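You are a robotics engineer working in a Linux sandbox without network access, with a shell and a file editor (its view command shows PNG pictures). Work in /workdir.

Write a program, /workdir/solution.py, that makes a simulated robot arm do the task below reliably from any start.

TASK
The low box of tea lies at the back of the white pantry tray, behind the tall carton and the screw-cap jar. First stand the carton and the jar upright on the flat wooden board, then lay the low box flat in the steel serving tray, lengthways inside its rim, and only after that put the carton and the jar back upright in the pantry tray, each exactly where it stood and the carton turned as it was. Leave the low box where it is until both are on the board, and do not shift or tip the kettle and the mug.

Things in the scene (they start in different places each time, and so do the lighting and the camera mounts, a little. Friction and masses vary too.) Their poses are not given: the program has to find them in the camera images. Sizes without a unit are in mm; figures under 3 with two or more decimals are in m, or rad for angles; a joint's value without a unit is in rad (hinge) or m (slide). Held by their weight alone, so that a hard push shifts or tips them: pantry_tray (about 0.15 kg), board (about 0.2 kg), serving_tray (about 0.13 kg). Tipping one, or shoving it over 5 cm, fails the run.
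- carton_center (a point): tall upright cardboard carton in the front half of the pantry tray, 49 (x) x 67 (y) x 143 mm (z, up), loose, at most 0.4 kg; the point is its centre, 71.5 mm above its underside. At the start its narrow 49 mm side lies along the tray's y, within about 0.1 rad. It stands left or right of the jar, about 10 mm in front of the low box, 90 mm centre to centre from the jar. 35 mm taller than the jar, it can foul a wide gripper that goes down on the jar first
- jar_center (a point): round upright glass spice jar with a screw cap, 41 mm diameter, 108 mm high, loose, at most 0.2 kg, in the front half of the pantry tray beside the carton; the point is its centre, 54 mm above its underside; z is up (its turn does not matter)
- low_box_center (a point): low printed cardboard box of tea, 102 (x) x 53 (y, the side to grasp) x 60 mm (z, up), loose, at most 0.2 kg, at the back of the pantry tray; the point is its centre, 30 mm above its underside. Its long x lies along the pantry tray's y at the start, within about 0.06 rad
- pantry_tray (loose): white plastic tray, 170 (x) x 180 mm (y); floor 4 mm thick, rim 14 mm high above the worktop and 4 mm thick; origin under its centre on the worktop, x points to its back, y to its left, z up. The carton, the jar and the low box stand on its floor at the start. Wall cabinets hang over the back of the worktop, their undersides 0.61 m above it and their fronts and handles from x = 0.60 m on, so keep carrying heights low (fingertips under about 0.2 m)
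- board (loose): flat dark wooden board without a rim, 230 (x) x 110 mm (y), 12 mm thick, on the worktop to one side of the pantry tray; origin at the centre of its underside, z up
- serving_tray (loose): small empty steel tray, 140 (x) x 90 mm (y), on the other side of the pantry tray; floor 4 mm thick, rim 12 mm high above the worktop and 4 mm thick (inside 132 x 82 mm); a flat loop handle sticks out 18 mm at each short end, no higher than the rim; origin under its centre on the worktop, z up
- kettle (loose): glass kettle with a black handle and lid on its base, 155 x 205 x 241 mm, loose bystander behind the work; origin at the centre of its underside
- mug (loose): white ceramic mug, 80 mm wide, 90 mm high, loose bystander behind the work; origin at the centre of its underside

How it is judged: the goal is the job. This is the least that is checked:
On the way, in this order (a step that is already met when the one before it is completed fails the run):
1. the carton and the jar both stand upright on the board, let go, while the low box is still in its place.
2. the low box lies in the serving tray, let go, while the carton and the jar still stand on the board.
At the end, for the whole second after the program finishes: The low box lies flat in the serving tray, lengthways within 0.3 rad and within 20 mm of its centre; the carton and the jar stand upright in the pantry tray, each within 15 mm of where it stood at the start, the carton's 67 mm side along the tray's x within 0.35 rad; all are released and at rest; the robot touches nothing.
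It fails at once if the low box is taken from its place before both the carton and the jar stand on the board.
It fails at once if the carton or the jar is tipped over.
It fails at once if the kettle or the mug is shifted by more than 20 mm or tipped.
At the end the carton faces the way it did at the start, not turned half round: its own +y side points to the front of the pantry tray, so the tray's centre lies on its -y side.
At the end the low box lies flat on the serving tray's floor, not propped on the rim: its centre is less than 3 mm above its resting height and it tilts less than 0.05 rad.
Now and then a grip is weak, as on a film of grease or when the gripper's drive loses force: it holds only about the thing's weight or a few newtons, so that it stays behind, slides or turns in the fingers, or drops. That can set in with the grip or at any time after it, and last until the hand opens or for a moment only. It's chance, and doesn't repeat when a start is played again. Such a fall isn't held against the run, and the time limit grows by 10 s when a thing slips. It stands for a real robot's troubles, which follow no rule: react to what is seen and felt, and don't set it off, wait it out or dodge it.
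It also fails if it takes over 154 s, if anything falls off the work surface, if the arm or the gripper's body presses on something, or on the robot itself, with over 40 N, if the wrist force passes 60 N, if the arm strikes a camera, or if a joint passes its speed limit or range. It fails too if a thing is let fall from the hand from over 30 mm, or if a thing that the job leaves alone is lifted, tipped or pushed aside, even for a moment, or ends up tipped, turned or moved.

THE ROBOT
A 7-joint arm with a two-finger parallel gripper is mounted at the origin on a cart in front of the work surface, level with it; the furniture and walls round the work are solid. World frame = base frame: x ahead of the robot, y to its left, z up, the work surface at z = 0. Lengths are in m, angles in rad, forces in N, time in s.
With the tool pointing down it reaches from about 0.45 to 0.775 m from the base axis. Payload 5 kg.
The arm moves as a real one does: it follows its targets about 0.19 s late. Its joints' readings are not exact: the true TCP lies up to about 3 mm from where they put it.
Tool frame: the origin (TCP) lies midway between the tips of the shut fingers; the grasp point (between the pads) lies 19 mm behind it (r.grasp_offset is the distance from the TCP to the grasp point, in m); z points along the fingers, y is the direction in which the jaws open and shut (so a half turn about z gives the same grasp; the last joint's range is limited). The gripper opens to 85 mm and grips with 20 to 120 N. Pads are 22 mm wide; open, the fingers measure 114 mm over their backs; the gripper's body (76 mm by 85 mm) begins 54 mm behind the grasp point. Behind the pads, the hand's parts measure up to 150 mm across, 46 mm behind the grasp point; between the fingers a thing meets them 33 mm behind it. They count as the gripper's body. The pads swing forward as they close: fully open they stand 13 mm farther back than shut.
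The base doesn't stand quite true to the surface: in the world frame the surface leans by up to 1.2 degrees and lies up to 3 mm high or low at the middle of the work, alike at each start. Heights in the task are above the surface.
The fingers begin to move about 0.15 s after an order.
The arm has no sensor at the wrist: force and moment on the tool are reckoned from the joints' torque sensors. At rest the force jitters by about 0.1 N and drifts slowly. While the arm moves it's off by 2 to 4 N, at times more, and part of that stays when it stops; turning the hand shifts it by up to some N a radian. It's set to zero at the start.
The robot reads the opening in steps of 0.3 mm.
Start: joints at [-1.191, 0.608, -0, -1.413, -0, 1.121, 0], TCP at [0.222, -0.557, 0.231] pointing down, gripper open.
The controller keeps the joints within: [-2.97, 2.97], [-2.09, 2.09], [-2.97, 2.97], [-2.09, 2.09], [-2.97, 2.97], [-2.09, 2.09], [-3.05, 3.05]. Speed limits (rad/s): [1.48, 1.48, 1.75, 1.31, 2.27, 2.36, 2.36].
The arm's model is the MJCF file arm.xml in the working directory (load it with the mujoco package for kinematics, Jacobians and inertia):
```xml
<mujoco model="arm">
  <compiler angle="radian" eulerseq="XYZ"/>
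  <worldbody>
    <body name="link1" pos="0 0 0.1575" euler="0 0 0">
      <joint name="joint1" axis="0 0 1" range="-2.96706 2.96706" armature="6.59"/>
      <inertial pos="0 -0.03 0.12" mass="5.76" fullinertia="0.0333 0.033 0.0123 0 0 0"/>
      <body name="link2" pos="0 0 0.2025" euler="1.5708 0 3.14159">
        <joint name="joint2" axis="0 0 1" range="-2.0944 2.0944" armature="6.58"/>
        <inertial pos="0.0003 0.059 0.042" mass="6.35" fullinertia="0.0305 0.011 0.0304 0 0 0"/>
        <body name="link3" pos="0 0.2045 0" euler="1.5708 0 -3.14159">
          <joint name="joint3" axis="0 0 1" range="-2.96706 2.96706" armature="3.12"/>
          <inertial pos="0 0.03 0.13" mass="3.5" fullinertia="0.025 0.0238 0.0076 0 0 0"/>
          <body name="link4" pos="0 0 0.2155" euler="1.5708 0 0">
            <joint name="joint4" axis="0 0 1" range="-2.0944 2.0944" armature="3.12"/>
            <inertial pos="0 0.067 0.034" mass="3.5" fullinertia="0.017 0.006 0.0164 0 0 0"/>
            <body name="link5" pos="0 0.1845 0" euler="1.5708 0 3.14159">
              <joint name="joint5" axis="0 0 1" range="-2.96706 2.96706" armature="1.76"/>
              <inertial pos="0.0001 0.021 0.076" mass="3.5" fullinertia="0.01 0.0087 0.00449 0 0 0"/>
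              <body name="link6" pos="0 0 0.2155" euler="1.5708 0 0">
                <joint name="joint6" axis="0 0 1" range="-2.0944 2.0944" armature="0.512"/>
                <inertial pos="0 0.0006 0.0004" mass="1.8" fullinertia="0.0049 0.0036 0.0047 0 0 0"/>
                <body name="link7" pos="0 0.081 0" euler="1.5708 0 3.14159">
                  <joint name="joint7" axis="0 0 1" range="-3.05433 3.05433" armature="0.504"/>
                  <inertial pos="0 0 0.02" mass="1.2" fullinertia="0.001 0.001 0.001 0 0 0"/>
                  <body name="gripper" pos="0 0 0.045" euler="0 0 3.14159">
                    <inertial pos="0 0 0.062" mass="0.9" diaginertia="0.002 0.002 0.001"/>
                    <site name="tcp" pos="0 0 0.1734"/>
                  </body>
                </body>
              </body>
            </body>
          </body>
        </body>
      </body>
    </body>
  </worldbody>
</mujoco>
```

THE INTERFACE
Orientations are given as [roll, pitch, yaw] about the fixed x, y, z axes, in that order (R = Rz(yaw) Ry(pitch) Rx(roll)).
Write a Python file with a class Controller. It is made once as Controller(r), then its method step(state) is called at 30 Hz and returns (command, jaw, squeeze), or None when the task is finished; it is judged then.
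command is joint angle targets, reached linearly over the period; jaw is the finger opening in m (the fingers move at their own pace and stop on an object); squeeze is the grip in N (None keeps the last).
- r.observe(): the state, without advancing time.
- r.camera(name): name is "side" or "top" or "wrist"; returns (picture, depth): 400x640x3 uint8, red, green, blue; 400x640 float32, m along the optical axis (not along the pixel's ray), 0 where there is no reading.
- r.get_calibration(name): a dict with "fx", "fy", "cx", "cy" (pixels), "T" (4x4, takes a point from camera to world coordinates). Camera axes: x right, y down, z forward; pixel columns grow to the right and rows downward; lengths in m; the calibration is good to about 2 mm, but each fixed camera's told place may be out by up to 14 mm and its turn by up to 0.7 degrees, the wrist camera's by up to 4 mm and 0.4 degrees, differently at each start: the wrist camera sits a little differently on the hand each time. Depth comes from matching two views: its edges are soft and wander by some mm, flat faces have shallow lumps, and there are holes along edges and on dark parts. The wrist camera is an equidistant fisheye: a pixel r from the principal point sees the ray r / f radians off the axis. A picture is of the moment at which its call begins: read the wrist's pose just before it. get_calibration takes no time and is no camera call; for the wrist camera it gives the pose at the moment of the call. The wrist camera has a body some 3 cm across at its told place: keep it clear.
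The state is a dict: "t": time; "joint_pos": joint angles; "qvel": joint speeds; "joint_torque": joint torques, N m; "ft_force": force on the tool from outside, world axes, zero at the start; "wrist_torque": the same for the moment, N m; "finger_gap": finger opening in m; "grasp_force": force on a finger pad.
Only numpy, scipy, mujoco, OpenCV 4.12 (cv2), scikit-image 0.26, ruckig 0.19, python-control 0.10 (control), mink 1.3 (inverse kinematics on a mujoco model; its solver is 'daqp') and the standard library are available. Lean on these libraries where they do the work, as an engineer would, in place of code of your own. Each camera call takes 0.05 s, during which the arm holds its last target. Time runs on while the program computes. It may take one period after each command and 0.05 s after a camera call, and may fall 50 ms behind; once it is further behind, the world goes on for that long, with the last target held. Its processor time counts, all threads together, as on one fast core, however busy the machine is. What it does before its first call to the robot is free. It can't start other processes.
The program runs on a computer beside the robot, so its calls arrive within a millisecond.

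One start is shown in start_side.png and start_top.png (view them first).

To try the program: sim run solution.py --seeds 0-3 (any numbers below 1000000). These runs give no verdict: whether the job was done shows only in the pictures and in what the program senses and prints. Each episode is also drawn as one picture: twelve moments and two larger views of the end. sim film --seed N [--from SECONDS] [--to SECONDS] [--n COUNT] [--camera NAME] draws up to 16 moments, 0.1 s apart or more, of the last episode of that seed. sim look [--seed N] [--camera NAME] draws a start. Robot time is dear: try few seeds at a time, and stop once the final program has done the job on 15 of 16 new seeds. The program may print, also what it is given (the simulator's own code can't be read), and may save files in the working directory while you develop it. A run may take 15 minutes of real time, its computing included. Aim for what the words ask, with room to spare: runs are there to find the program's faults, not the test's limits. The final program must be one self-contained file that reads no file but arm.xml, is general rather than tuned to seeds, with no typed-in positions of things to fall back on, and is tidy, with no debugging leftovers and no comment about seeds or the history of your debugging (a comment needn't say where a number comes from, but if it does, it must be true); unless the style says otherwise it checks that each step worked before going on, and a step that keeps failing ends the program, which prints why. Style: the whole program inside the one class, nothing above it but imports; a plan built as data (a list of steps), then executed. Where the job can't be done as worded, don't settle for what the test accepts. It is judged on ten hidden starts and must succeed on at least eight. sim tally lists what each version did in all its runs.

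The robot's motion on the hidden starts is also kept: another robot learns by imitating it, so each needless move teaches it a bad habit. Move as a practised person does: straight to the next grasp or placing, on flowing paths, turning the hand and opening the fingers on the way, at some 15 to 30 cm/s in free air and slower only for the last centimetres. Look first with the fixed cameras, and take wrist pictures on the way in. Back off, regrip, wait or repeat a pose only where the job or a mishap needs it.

View /workdir/start_side.png

View /workdir/start_top.png

```bash
cd /workdir; ls -la; cat arm.xml | head -5; sim --help; sim run --help; sim look --help; sim film --help; nproc; python -V
```

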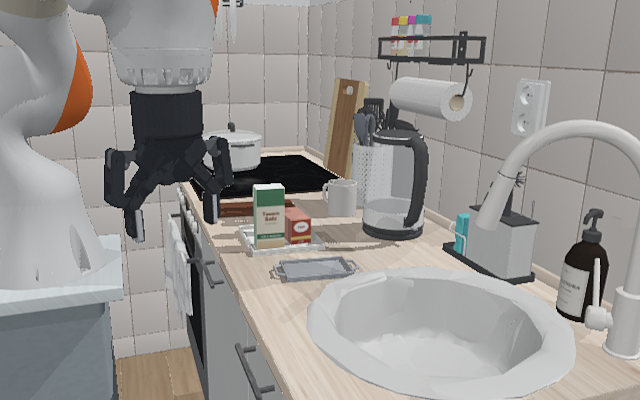

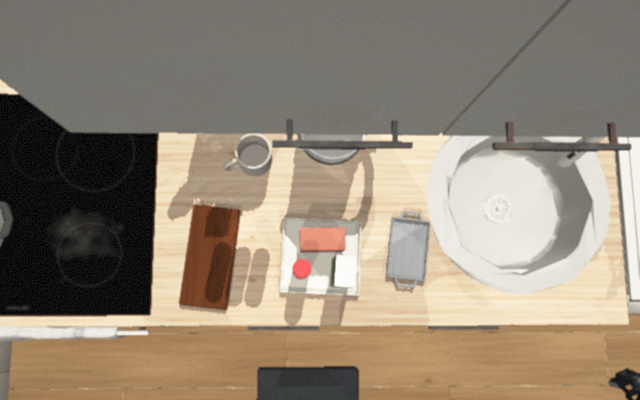

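```text
total 752
drwxr-xr-x  3 agent agent   4096 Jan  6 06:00 .
drwxr-xr-x 23 root  root    4096 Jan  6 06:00 ..
-rw-r--r--  1 agent agent   2247 Jan  1  1970 arm.xml
drwxr-xr-x  2 agent agent   4096 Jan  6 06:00 pics
-rw-r--r--  1 agent agent 333020 Jan  1  1970 start_side.png
-rw-r--r--  1 agent agent 416525 Jan  1  1970 start_top.png
<mujoco model="arm">
  <compiler angle="radian" eulerseq="XYZ"/>
  <worldbody>
    <body name="link1" pos="0 0 0.1575" euler="0 0 0">
      <joint name="joint1" axis="0 0 1" range="-2.96706 2.96706" armature="6.59"/>
usage: sim [-h] {run,look,film,tally} ...

positional arguments:
  {run,look,film,tally}

options:
  -h, --help            show this help message and exit
usage: sim run [-h] [--seeds SEEDS] [--film] program

positional arguments:
  program

options:
  -h, --help     show this help message and exit
  --seeds SEEDS
  --film
usage: sim look [-h] [--seed SEED] [--camera CAMERA]

options:
  -h, --help       show this help message and exit
  --seed SEED
  --camera CAMERA
usage: sim film [-h] [--seed SEED] [--from START] [--to STOP] [--n N]
                [--camera CAMERA]

options:
  -h, --help       show this help message and exit
  --seed SEED
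  --from START
  --to STOP
  --n N
  --camera CAMERA
4
Python 3.13.15
```

```bash
cd /workdir; mkdir -p data; cat > grab.py <<'E'
import numpy as np, pickle, os, time
class Controller:
    def __init__(s, r):
        s.r=r
    def step(s, st):
        r=s.r
        d={n:(r.camera(n), r.get_calibration(n)) for n in ('top','side','wrist')}
        d['top2']=(r.camera('top'), r.get_calibration('top'))
        d['st']=st
        print(st, r.grasp_offset, [a for a in dir(r) if a[0]!='_'])
        for n in ('top','side','wrist'): print(n, d[n][1])
        f='data/g_%d.pkl'%time.time_ns()
        print(f)
        pickle.dump(d, open(f,'wb'))
        return None
E
time sim run grab.py --seeds 0-5; ls data pics
```

```text
seed 0: ran (1.57 s, 0.07 s of it while the program computed)
  peaks (forces smoothed over 0.04 s; joint_speed as a share of its limit): {'wrist_N': 0.03, 'joint_speed': 0.0}
  printed:
    {'t': 0.0, 'joint_pos': array([-1.19102877e+00,  6.07784038e-01,  5.54195443e-05, -1.41318864e+00,
           -1.83893105e-07,  1.12052509e+00,  5.46295520e-05]), 'qvel': array([-1.66474904e-03, -5.95707008e-04, -1.45644048e-03,  9.57492963e-05,
            6.79708761e-04,  2.45592363e-03,  2.48865797e-04]), 'joint_torque': array([-3.38348433e-01, -5.86354109e+01, -6.62070997e-01,  2.37102585e+01,
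           -6.50025466e-01,  3.60921509e-02,  7.54674762e-03]), 'ft_force': array([0., 0., 0.]), 'wrist_torque': array([-0.00213898, -0.00138357, -0.00321736]), 'grasp_force': 0.0, 'finger_gap': 0.08556} 0.0187 ['Unreachable', 'camera', 'get_calibration', 'grasp_offset', 'observe']
    top {'fx': 599.8983330898466, 'fy': 599.8983330898466, 'cx': 312.6250063733376, 'cy': 197.3416357352652, 'T': array([[-0.00326325, -0.98853603,  0.15094987,  0.4400666 ],
           [-0.99928636, -0.00245694, -0.03769257,  0.08863761],
           [ 0.03763133, -0.15096515, -0.98782256,  1.37292023],
           [ 0.        ,  0.        ,  0.        ,  1.        ]])}
    side {'fx': 529.0073381759479, 'fy': 529.0073381759479, 'cx': 315.31260540675044, 'cy': 203.0360604077493, 'T': array([[ 0.92897569, -0.11493058,  0.35184533,  0.15604645],
           [-0.3697316 , -0.24345017,  0.89667751, -1.16238741],
           [-0.01739886, -0.96307994, -0.26865276,  0.42246595],
           [ 0.        ,  0.        ,  0.        ,  1.        ]])}
    wrist {'fx': 345.8511860765438, 'fy': 345.8511860765438, 'cx': 320.2760537867403, 'cy': 199.17358501651017, 'T': array([[-0.92858442, -0.35574864, -0.1057066 ,  0.23497042],
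           [-0.37111861,  0.88903967,  0.26810341, -0.63165921],
           [-0.00140006,  0.28818633, -0.95757333,  0.37363971],
           [ 0.        ,  0.        ,  0.        ,  1.        ]])}
    data/g_1799215791902687432.pkl
seed 1: ran (1.6 s, 0.1 s of it while the program computed)
  peaks (forces smoothed over 0.04 s; joint_speed as a share of its limit): {'wrist_N': 0.03, 'joint_speed': 0.0}
  printed:
    {'t': 0.0, 'joint_pos': array([-1.19099374e+00,  6.07816139e-01,  6.57034982e-06, -1.41322350e+00,
            9.71099246e-06,  1.12061774e+00, -1.46051907e-05]), 'qvel': array([-1.42677687e-03,  8.65710198e-06,  1.64836868e-03,  1.50358099e-03,
            8.83985676e-04,  1.22066228e-03,  7.15096656e-04]), 'joint_torque': array([-3.37242485e-01, -5.86271816e+01, -6.58114872e-01,  2.37200546e+01,
           -6.42694909e-01,  3.92527791e-02,  7.41789889e-03]), 'ft_force': array([0., 0., 0.]), 'wrist_torque': array([ 0.00317492, -0.00726408,  0.00214915]), 'grasp_force': 0.0, 'finger_gap': 0.08556} 0.0187 ['Unreachable', 'camera', 'get_calibration', 'grasp_offset', 'observe']
    top {'fx': 599.8983330898466, 'fy': 599.8983330898466, 'cx': 312.6250063733376, 'cy': 197.3416357352652, 'T': array([[-0.01909635, -0.991648  ,  0.12755223,  0.43004796],
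           [-0.99920169,  0.01445119, -0.03724446,  0.08088437],
           [ 0.03509012, -0.12816164, -0.99113232,  1.362051  ],
           [ 0.        ,  0.        ,  0.        ,  1.        ]])}
    side {'fx': 529.0073381759479, 'fy': 529.0073381759479, 'cx': 315.31260540675044, 'cy': 203.0360604077493, 'T': array([[ 0.93229268, -0.11109299,  0.34422187,  0.17363016],
           [-0.36170259, -0.28302341,  0.88829555, -1.15804318],
           [-0.00126057, -0.95265739, -0.30404328,  0.44675956],
           [ 0.        ,  0.        ,  0.        ,  1.        ]])}
    wrist {'fx': 345.8511860765438, 'fy': 345.8511860765438, 'cx': 320.2760537867403, 'cy': 199.17358501651017, 'T': array([[-0.92858427, -0.35574898, -0.10570674,  0.23497159],
           [-0.37111898,  0.88903953,  0.26810338, -0.63165888],
           [-0.00140003,  0.28818636, -0.95757332,  0.37364011],
           [ 0.        ,  0.        ,  0.        ,  1.        ]])}
    data/g_1799215790863275698.pkl
seed 2: ran (1.5 s)
  peaks (forces smoothed over 0.04 s; joint_speed as a share of its limit): {'wrist_N': 0.03, 'joint_speed': 0.0}
  printed:
    {'t': 0.0, 'joint_pos': array([-1.19094659e+00,  6.07817338e-01,  2.90987282e-05, -1.41319190e+00,
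           -2.83982692e-05,  1.12064584e+00,  8.73865349e-06]), 'qvel': array([ 0.00097707,  0.00065796,  0.00086656, -0.00109065,  0.00068309,
            0.00039031,  0.00021205]), 'joint_torque': array([-3.38496893e-01, -5.86347352e+01, -6.70414214e-01,  2.37101687e+01,
           -6.47770961e-01,  3.66506618e-02, -1.35454291e-03]), 'ft_force': array([0., 0., 0.]), 'wrist_torque': array([ 0.00079959,  0.00417153, -0.00227197]), 'grasp_force': 0.0, 'finger_gap': 0.08556} 0.0187 ['Unreachable', 'camera', 'get_calibration', 'grasp_offset', 'observe']
    top {'fx': 599.8983330898466, 'fy': 599.8983330898466, 'cx': 312.6250063733376, 'cy': 197.3416357352652, 'T': array([[-0.03073179, -0.98802253,  0.15121854,  0.42298684],
           [-0.99918135,  0.0263853 , -0.0306666 ,  0.06982151],
           [ 0.02630934, -0.15203718, -0.98802455,  1.39988013],
           [ 0.        ,  0.        ,  0.        ,  1.        ]])}
    side {'fx': 529.0073381759479, 'fy': 529.0073381759479, 'cx': 315.31260540675044, 'cy': 203.0360604077493, 'T': array([[ 0.93413353, -0.09724919,  0.34341977,  0.18095414],
           [-0.35690634, -0.24501009,  0.90143659, -1.15819378],
           [-0.00352267, -0.96463084, -0.26358099,  0.44332952],
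           [ 0.        ,  0.        ,  0.        ,  1.        ]])}
    wrist {'fx': 345.8511860765438, 'fy': 345.8511860765438, 'cx': 320.2760537867403, 'cy': 199.17358501651017, 'T': array([[-0.92858431, -0.3557489 , -0.1057067 ,  0.2349738 ],
           [-0.37111888,  0.8890396 ,  0.26810327, -0.63165713],
           [-0.0014    ,  0.28818624, -0.95757335,  0.37363989],
           [ 0.        ,  0.        ,  0.        ,  1.        ]])}
    data/g_1799215792176372908.pkl
seed 3: ran (1.5 s)
  peaks (forces smoothed over 0.04 s; joint_speed as a share of its limit): {'wrist_N': 0.03, 'joint_speed': 0.0}
  printed:
    {'t': 0.0, 'joint_pos': array([-1.19098056e+00,  6.07811036e-01, -5.88669741e-06, -1.41319589e+00,
            5.68545163e-05,  1.12059929e+00,  1.97838736e-05]), 'qvel': array([ 1.27605995e-04,  9.79135388e-04, -4.29835701e-04, -7.11748698e-04,
           -1.05332946e-04, -1.00477533e-03, -1.68084842e-07]), 'joint_torque': array([-3.30142007e-01, -5.86312210e+01, -6.66117786e-01,  2.37026533e+01,
           -6.47984908e-01,  4.14271549e-02,  9.13538928e-03]), 'ft_force': array([0., 0., 0.]), 'wrist_torque': array([-0.00211305, -0.00293752, -0.00449198]), 'grasp_force': 0.0, 'finger_gap': 0.08556} 0.0187 ['Unreachable', 'camera', 'get_calibration', 'grasp_offset', 'observe']
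    top {'fx': 599.8983330898466, 'fy': 599.8983330898466, 'cx': 312.6250063733376, 'cy': 197.3416357352652, 'T': array([[-0.01229695, -0.99080311,  0.13475157,  0.43736765],
           [-0.9992708 ,  0.00730512, -0.03747674,  0.06984244],
           [ 0.0361477 , -0.13511416, -0.99017044,  1.39324036],
           [ 0.        ,  0.        ,  0.        ,  1.        ]])}
    side {'fx': 529.0073381759479, 'fy': 529.0073381759479, 'cx': 315.31260540675044, 'cy': 203.0360604077493, 'T': array([[ 0.93145591, -0.06601151,  0.35781611,  0.1553103 ],
           [-0.36114758, -0.28745668,  0.887097  , -1.15709376],
           [ 0.04429802, -0.95551616, -0.29159312,  0.44117993],
           [ 0.        ,  0.        ,  0.        ,  1.        ]])}
    wrist {'fx': 345.8511860765438, 'fy': 345.8511860765438, 'cx': 320.2760537867403, 'cy': 199.17358501651017, 'T': array([[-0.92858431, -0.3557489 , -0.1057067 ,  0.23497168],
           [-0.37111888,  0.8890396 ,  0.26810327, -0.63165879],
           [-0.0014    ,  0.28818624, -0.95757335,  0.37364006],
           [ 0.        ,  0.        ,  0.        ,  1.        ]])}
    data/g_1799215790858870402.pkl
seed 4: ran (1.5 s)
  peaks (forces smoothed over 0.04 s; joint_speed as a share of its limit): {'wrist_N': 0.03, 'joint_speed': 0.0}
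  printed:
    {'t': 0.0, 'joint_pos': array([-1.19098548e+00,  6.07817614e-01,  1.92075124e-05, -1.41316780e+00,
            1.70177485e-05,  1.12059690e+00, -5.62281455e-05]), 'qvel': array([-5.07901157e-04, -6.44397324e-04, -8.55793060e-04,  4.79551740e-04,
            5.18810802e-04, -3.40587370e-04, -4.38749089e-06]), 'joint_torque': array([-3.35543665e-01, -5.86413952e+01, -6.69125040e-01,  2.37116779e+01,
           -6.51728519e-01,  4.74843696e-02, -3.34809014e-03]), 'ft_force': array([0., 0., 0.]), 'wrist_torque': array([ 0.00834348, -0.00599264,  0.00895994]), 'grasp_force': 0.0, 'finger_gap': 0.08556} 0.0187 ['Unreachable', 'camera', 'get_calibration', 'grasp_offset', 'observe']
    top {'fx': 599.8983330898466, 'fy': 599.8983330898466, 'cx': 312.6250063733376, 'cy': 197.3416357352652, 'T': array([[-0.0381016 , -0.98751037,  0.15287751,  0.43394148],
           [-0.99851856,  0.0316774 , -0.04424064,  0.07787737],
           [ 0.03884533, -0.15433667, -0.98725439,  1.35521023],
           [ 0.        ,  0.        ,  0.        ,  1.        ]])}
    side {'fx': 529.0073381759479, 'fy': 529.0073381759479, 'cx': 315.31260540675044, 'cy': 203.0360604077493, 'T': array([[ 0.93045403, -0.07715179,  0.35819395,  0.16227087],
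           [-0.36536811, -0.26898367,  0.89115314, -1.15952158],
           [ 0.02759427, -0.96004968, -0.27846574,  0.44745223],
           [ 0.        ,  0.        ,  0.        ,  1.        ]])}
    wrist {'fx': 345.8511860765438, 'fy': 345.8511860765438, 'cx': 320.2760537867403, 'cy': 199.17358501651017, 'T': array([[-0.92858431, -0.3557489 , -0.1057067 ,  0.23497126],
           [-0.37111888,  0.8890396 ,  0.26810327, -0.63165923],
           [-0.0014    ,  0.28818624, -0.95757335,  0.3736402 ],
           [ 0.        ,  0.        ,  0.        ,  1.        ]])}
    data/g_1799215801835424577.pkl
seed 5: ran (1.56 s, 0.06 s of it while the program computed)
  peaks (forces smoothed over 0.04 s; joint_speed as a share of its limit): {'wrist_N': 0.03, 'joint_speed': 0.0}
  printed:
    {'t': 0.0, 'joint_pos': array([-1.19097792e+00,  6.07780473e-01,  1.00995621e-05, -1.41324930e+00,
            2.36718114e-05,  1.12055289e+00, -6.68372447e-05]), 'qvel': array([-8.35583752e-04, -1.36427738e-03,  3.86182440e-04,  7.03806190e-05,
            6.11988544e-04, -2.06708344e-03, -9.47911826e-04]), 'joint_torque': array([-3.32111244e-01, -5.86433939e+01, -6.61582755e-01,  2.36988654e+01,
           -6.53213516e-01,  3.46069282e-02,  1.09050011e-02]), 'ft_force': array([0., 0., 0.]), 'wrist_torque': array([-0.00070512,  0.00188738,  0.0030255 ]), 'grasp_force': 0.0, 'finger_gap': 0.08556} 0.0187 ['Unreachable', 'camera', 'get_calibration', 'grasp_offset', 'observe']
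    top {'fx': 599.8983330898466, 'fy': 599.8983330898466, 'cx': 312.6250063733376, 'cy': 197.3416357352652, 'T': array([[-0.02535458, -0.98674965,  0.16025693,  0.41057865],
           [-0.99899481,  0.01908161, -0.04056188,  0.07685768],
           [ 0.03696646, -0.16112427, -0.98624158,  1.38736514],
           [ 0.        ,  0.        ,  0.        ,  1.        ]])}
    side {'fx': 529.0073381759479, 'fy': 529.0073381759479, 'cx': 315.31260540675044, 'cy': 203.0360604077493, 'T': array([[ 0.94135957, -0.09923179,  0.32248288,  0.18027266],
           [-0.33728793, -0.25158112,  0.9071625 , -1.16909445],
           [-0.00888875, -0.96273568, -0.27029798,  0.437223  ],
           [ 0.        ,  0.        ,  0.        ,  1.        ]])}
    wrist {'fx': 345.8511860765438, 'fy': 345.8511860765438, 'cx': 320.2760537867403, 'cy': 199.17358501651017, 'T': array([[-0.92858431, -0.35574889, -0.10570665,  0.2349732 ],
           [-0.37111886,  0.88903964,  0.26810317, -0.63165735],
           [-0.00140001,  0.28818613, -0.95757339,  0.37363976],
           [ 0.        ,  0.        ,  0.        ,  1.        ]])}
    data/g_1799215801519897407.pkl
6 run
data:
g_1799215790858870402.pkl
g_1799215790863275698.pkl
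g_1799215791902687432.pkl
g_1799215792176372908.pkl
g_1799215801519897407.pkl
g_1799215801835424577.pkl

pics:

real	0m55.974s
user	0m0.052s
sys	0m0.027s
```

```bash
cd /workdir; cd data; mv g_1799215791902687432.pkl g0.pkl; mv g_1799215790863275698.pkl g1.pkl; mv g_1799215792176372908.pkl g2.pkl; mv g_1799215790858870402.pkl g3.pkl; mv g_1799215801835424577.pkl g4.pkl; mv g_1799215801519897407.pkl g5.pkl; cd ..
cat > v.py <<'E'
import pickle,numpy as np,cv2
def cloud(dep,c):
    v,u=np.mgrid[:400,:640]
    p=np.stack([(u-c['cx'])/c['fx']*dep,(v-c['cy'])/c['fy']*dep,dep],-1)
    return p@c['T'][:3,:3].T+c['T'][:3,3]
rows=[]
for i in range(6):
    d=pickle.load(open(f'data/g{i}.pkl','rb'))
    (im,dep),c=d['top']; P=cloud(dep,c)
    m=(dep>0)&(abs(P[...,2])<.03)&(P[...,0]>.4)&(abs(P[...,1])<.4)
    for k in range(5):
        A=np.c_[P[m][:,:2],np.ones(m.sum())]; co=np.linalg.lstsq(A,P[m][:,2],rcond=None)[0]
        h=P[...,2]-P[...,:2]@co[:2]-co[2]; m&=abs(h)<2.2*h[m].std()
    print(i,co,h[m].std(), P[260,320],P[320,320],P[140,320],P[260,160],P[260,440])
    hm=cv2.applyColorMap(np.clip((h+.01)/.04*255,0,255).astype('u1'),cv2.COLORMAP_JET); hm[dep==0]=0
    rows.append(cv2.resize(np.hstack([im[150:340,130:480,::-1],hm[150:340,130:480]]),None,fx=2,fy=2,interpolation=cv2.INTER_NEAREST))
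cv2.imwrite('pics/a.png',np.vstack(rows[:3]));cv2.imwrite('pics/b.png',np.vstack(rows[3:]))
(im,dep),c=d['wrist']
cv2.imwrite('pics/w.png',np.hstack([im[...,::-1],cv2.applyColorMap(np.clip(dep*400,0,255).astype('u1'),cv2.COLORMAP_JET)]))
print(dep[dep>0].min())
E
python v.py
```

View /workdir/pics/a.png

View /workdir/pics/b.png

View /workdir/pics/w.png

```text
0 [ 0.00217531 -0.01218302  0.00486867] 0.0044411647299482625 [0.4400666  0.08863761 1.37292023] [0.37135641 0.02090904 0.0067711 ] [0.746354   0.02655291 0.15858976] [0.50572875 0.38128407 0.00206317] [ 0.5042274  -0.25277016  0.01397844]
1 [-0.00369679  0.00069848 -0.01103265] 0.004227773583693613 [0.43004796 0.08088437 1.362051  ] [ 0.26137056 -0.02325014 -0.91166013] [0.5883608  0.04459671 0.66462649] [ 0.46913859  0.37707293 -0.01185609] [ 0.45760261 -0.26199033 -0.01704856]
2 [ 0.00967227 -0.00822681  0.00520428] 0.004607064187714074 [0.48638882 0.01633247 0.06435497] [0.42298684 0.06982151 1.39988013] [0.60190438 0.03665228 0.69001429] [0.50015036 0.3825372  0.00336628] [ 0.48055987 -0.26325209  0.0147795 ]
3 [ 0.00312517 -0.02205912  0.00649285] 0.0045040374199928875 [0.43736765 0.06984244 1.39324036] [ 0.29007653 -0.03473196 -0.81089645] [0.43736765 0.06984244 1.39324036] [0.48447513 0.36777906 0.00507268] [ 0.47677449 -0.2724558   0.0225874 ]
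4 [-0.00525779 -0.00588923 -0.01695476] 0.0043171613405873655 [0.4985323  0.00811799 0.04033081] [ 0.36676825  0.00997574 -0.02663494] [0.61851583 0.03334629 0.6282647 ] [ 0.51535562  0.36983166 -0.03292725] [ 0.49146031 -0.27149371 -0.01927183]
5 [-0.00090632 -0.00581596 -0.01083026] 0.0043115128728027 [0.48154356 0.01341666 0.13649561] [0.41057865 0.07685768 1.38736514] [0.59929169 0.0362841  0.66715195] [ 0.49878725  0.37566707 -0.01591085] [ 0.48371281 -0.27700845 -0.01749757]
0.050000533
```

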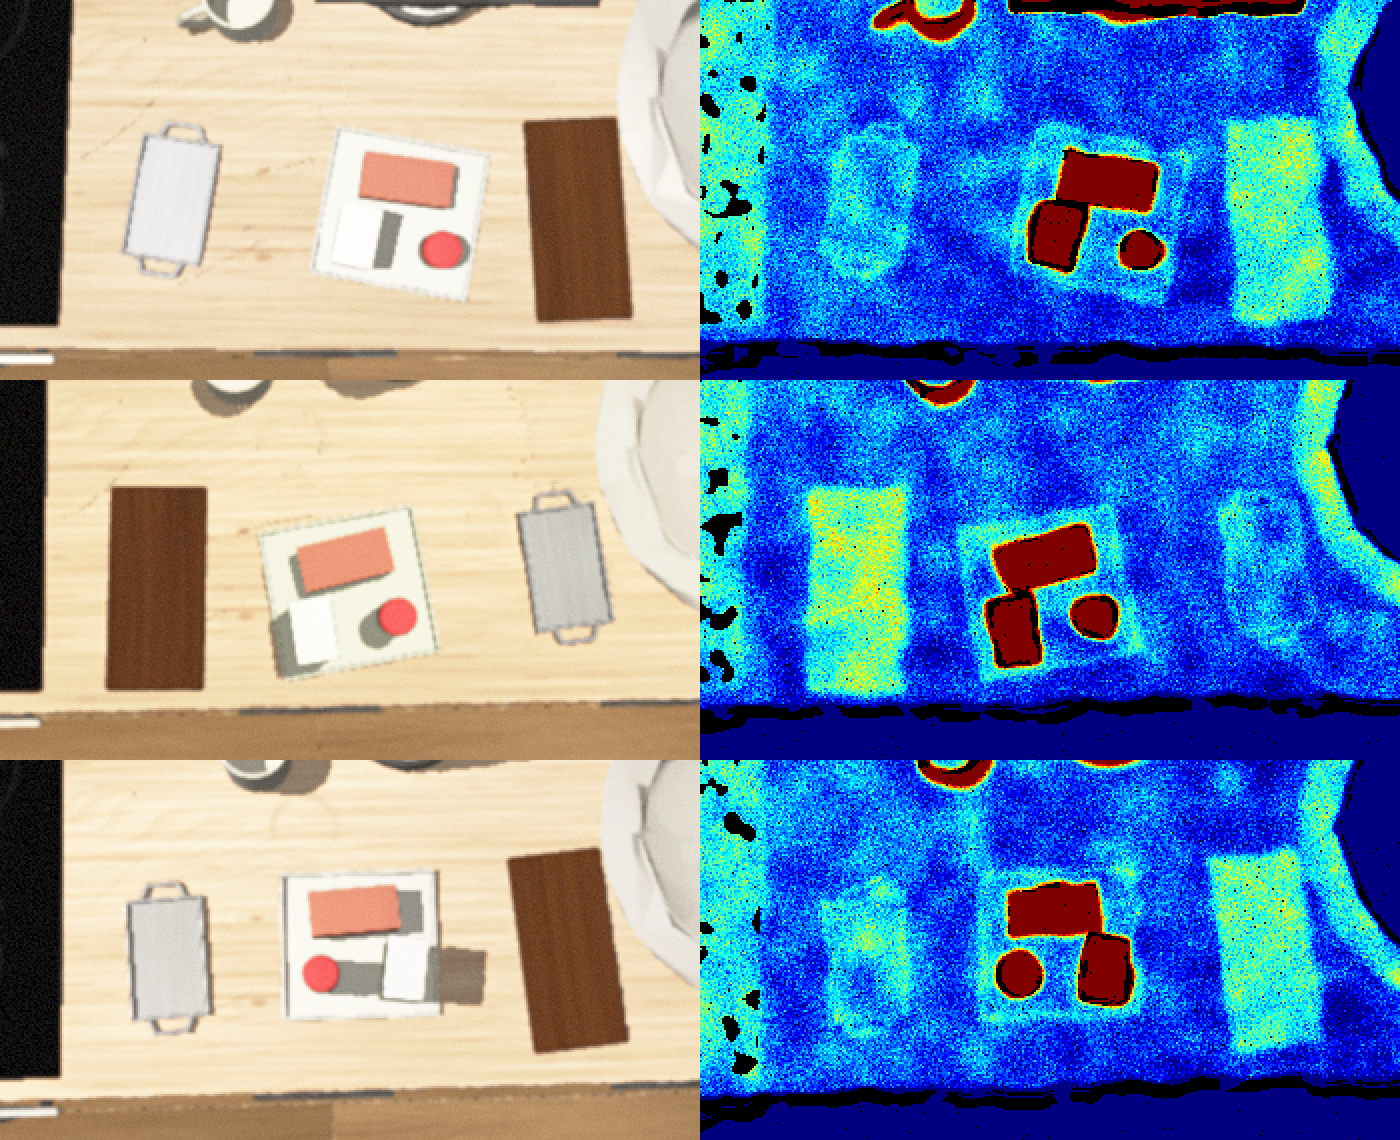

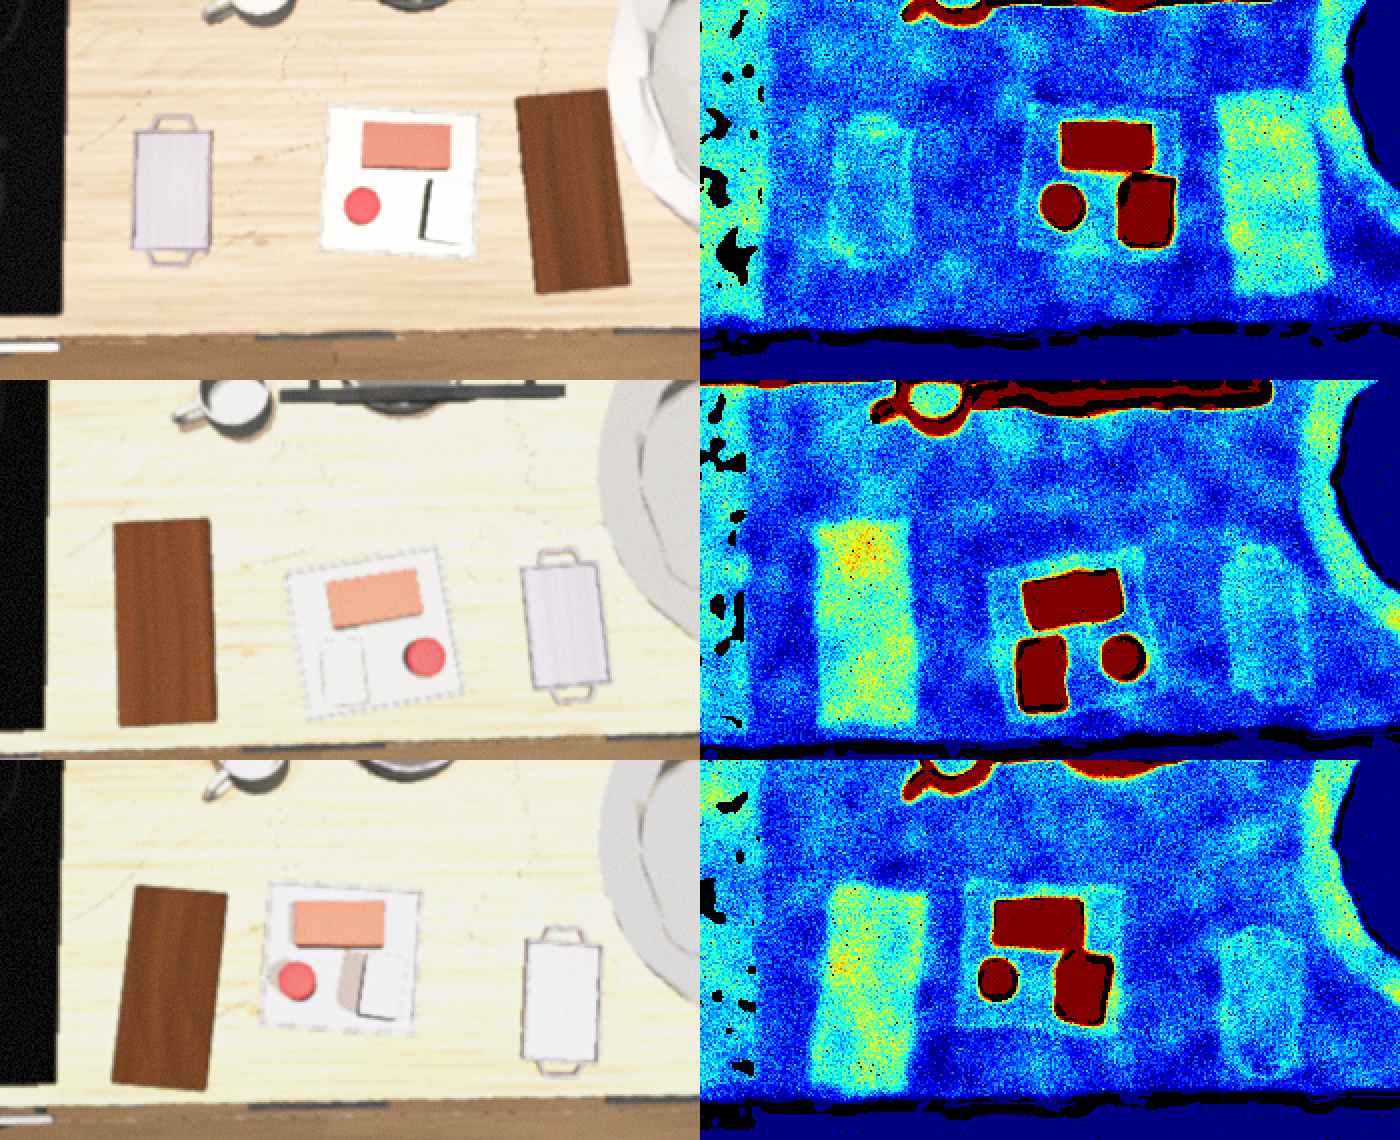

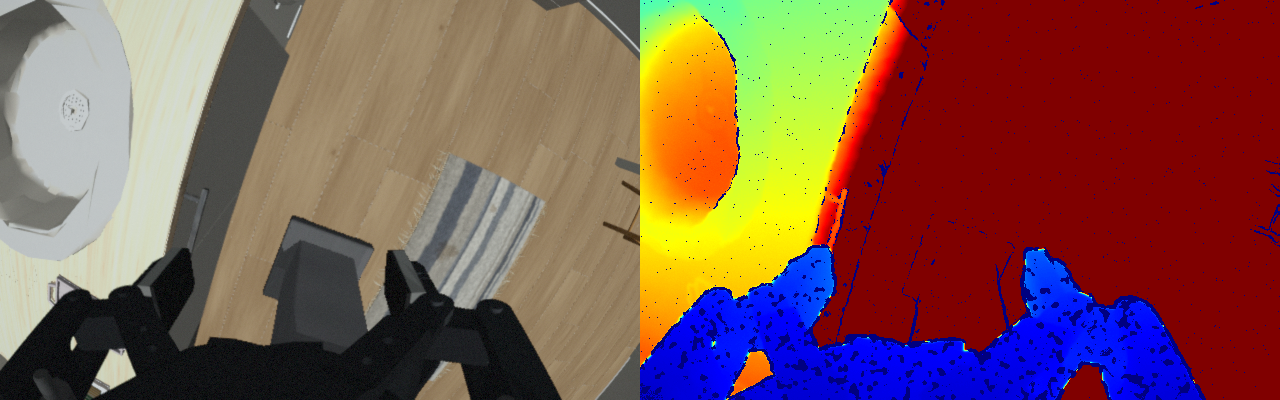

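```bash
cd /workdir; cat > v2.py <<'E'
import pickle,numpy as np,cv2
from v import cloud
rows=[];w=[]
for i in range(6):
    d=pickle.load(open(f'data/g{i}.pkl','rb'))
    (im,dep),c=d['top']; P=cloud(dep,c)
    d2=d['top2'][0][1]; ok=(dep>0)&(d2>0); df=np.where(ok,dep-d2,0)[180:310,170:430]
    print('diff',df.std(),cv2.blur(df,(9,9)).std())
    f=cv2.GaussianBlur(im.astype('f4'),(0,0),1)+1
    ch=f[...,2]/f[...,:2].mean(-1)
    rd=f[...,0]/f[...,1]
    g=lambda a,lo,hi:cv2.applyColorMap(np.clip((a-lo)/(hi-lo)*255,0,255).astype('u1'),cv2.COLORMAP_JET)[130:340,130:480]
    rows.append(np.hstack([g(ch,.6,1.1),g(rd,.9,2),g(f.mean(-1),0,255)]))
    (im,dep),c=d['side']; P=cloud(dep,c); m=(dep>0)&(P[...,2]>.17)&(P[...,2]<.25)&(abs(P[...,1])<.2)&(P[...,0]>.55)
    print('kettle front',np.percentile(P[m][:,0],[1,50]))
    w.append(cv2.convertScaleAbs(d['wrist'][0][0][220:,:,::-1],alpha=2.5))
cv2.imwrite('pics/a.png',np.vstack(rows));cv2.imwrite('pics/w.png',np.hstack([np.vstack(w[:3]),np.vstack(w[3:])]))
E
python v2.py | tail -12; python -c "
import mink,inspect;print(inspect.signature(mink.solve_ik),inspect.signature(mink.FrameTask),inspect.signature(mink.ConfigurationLimit),inspect.signature(mink.PostureTask))"
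```

View /workdir/pics/a.png

View /workdir/pics/w.png

```text
diff 0.004579822 0.0017622965
kettle front [0.73837179 0.95181696]
diff 0.004636045 0.0017699716
kettle front [0.74715029 0.95916569]
diff 0.0047739553 0.0018329773
kettle front [0.74323056 0.95823871]
diff 0.0047428575 0.001886758
kettle front [0.74862051 0.96093192]
diff 0.004707768 0.001728873
kettle front [0.73574449 0.91180391]
diff 0.0046590962 0.0017081194
kettle front [0.72788795 0.8805103 ]
(configuration: mink.configuration.Configuration, tasks: Sequence[mink.tasks.task.BaseTask], dt: float, solver: str, damping: float = 1e-12, safety_break: bool = False, limits: Optional[Sequence[mink.limits.limit.Limit]] = None, constraints: Optional[Sequence[mink.tasks.task.Task]] = None, **kwargs) -> numpy.ndarray (frame_name: 'str | int', frame_type: 'str', position_cost: 'npt.ArrayLike', orientation_cost: 'npt.ArrayLike', gain: 'float' = 1.0, lm_damping: 'float' = 0.0) (model: mujoco._structs.MjModel, gain: float = 0.95, min_distance_from_limits: float = 0.0) (model: 'mujoco.MjModel', cost: 'npt.ArrayLike', gain: 'float' = 1.0, lm_damping: 'float' = 0.0)
```

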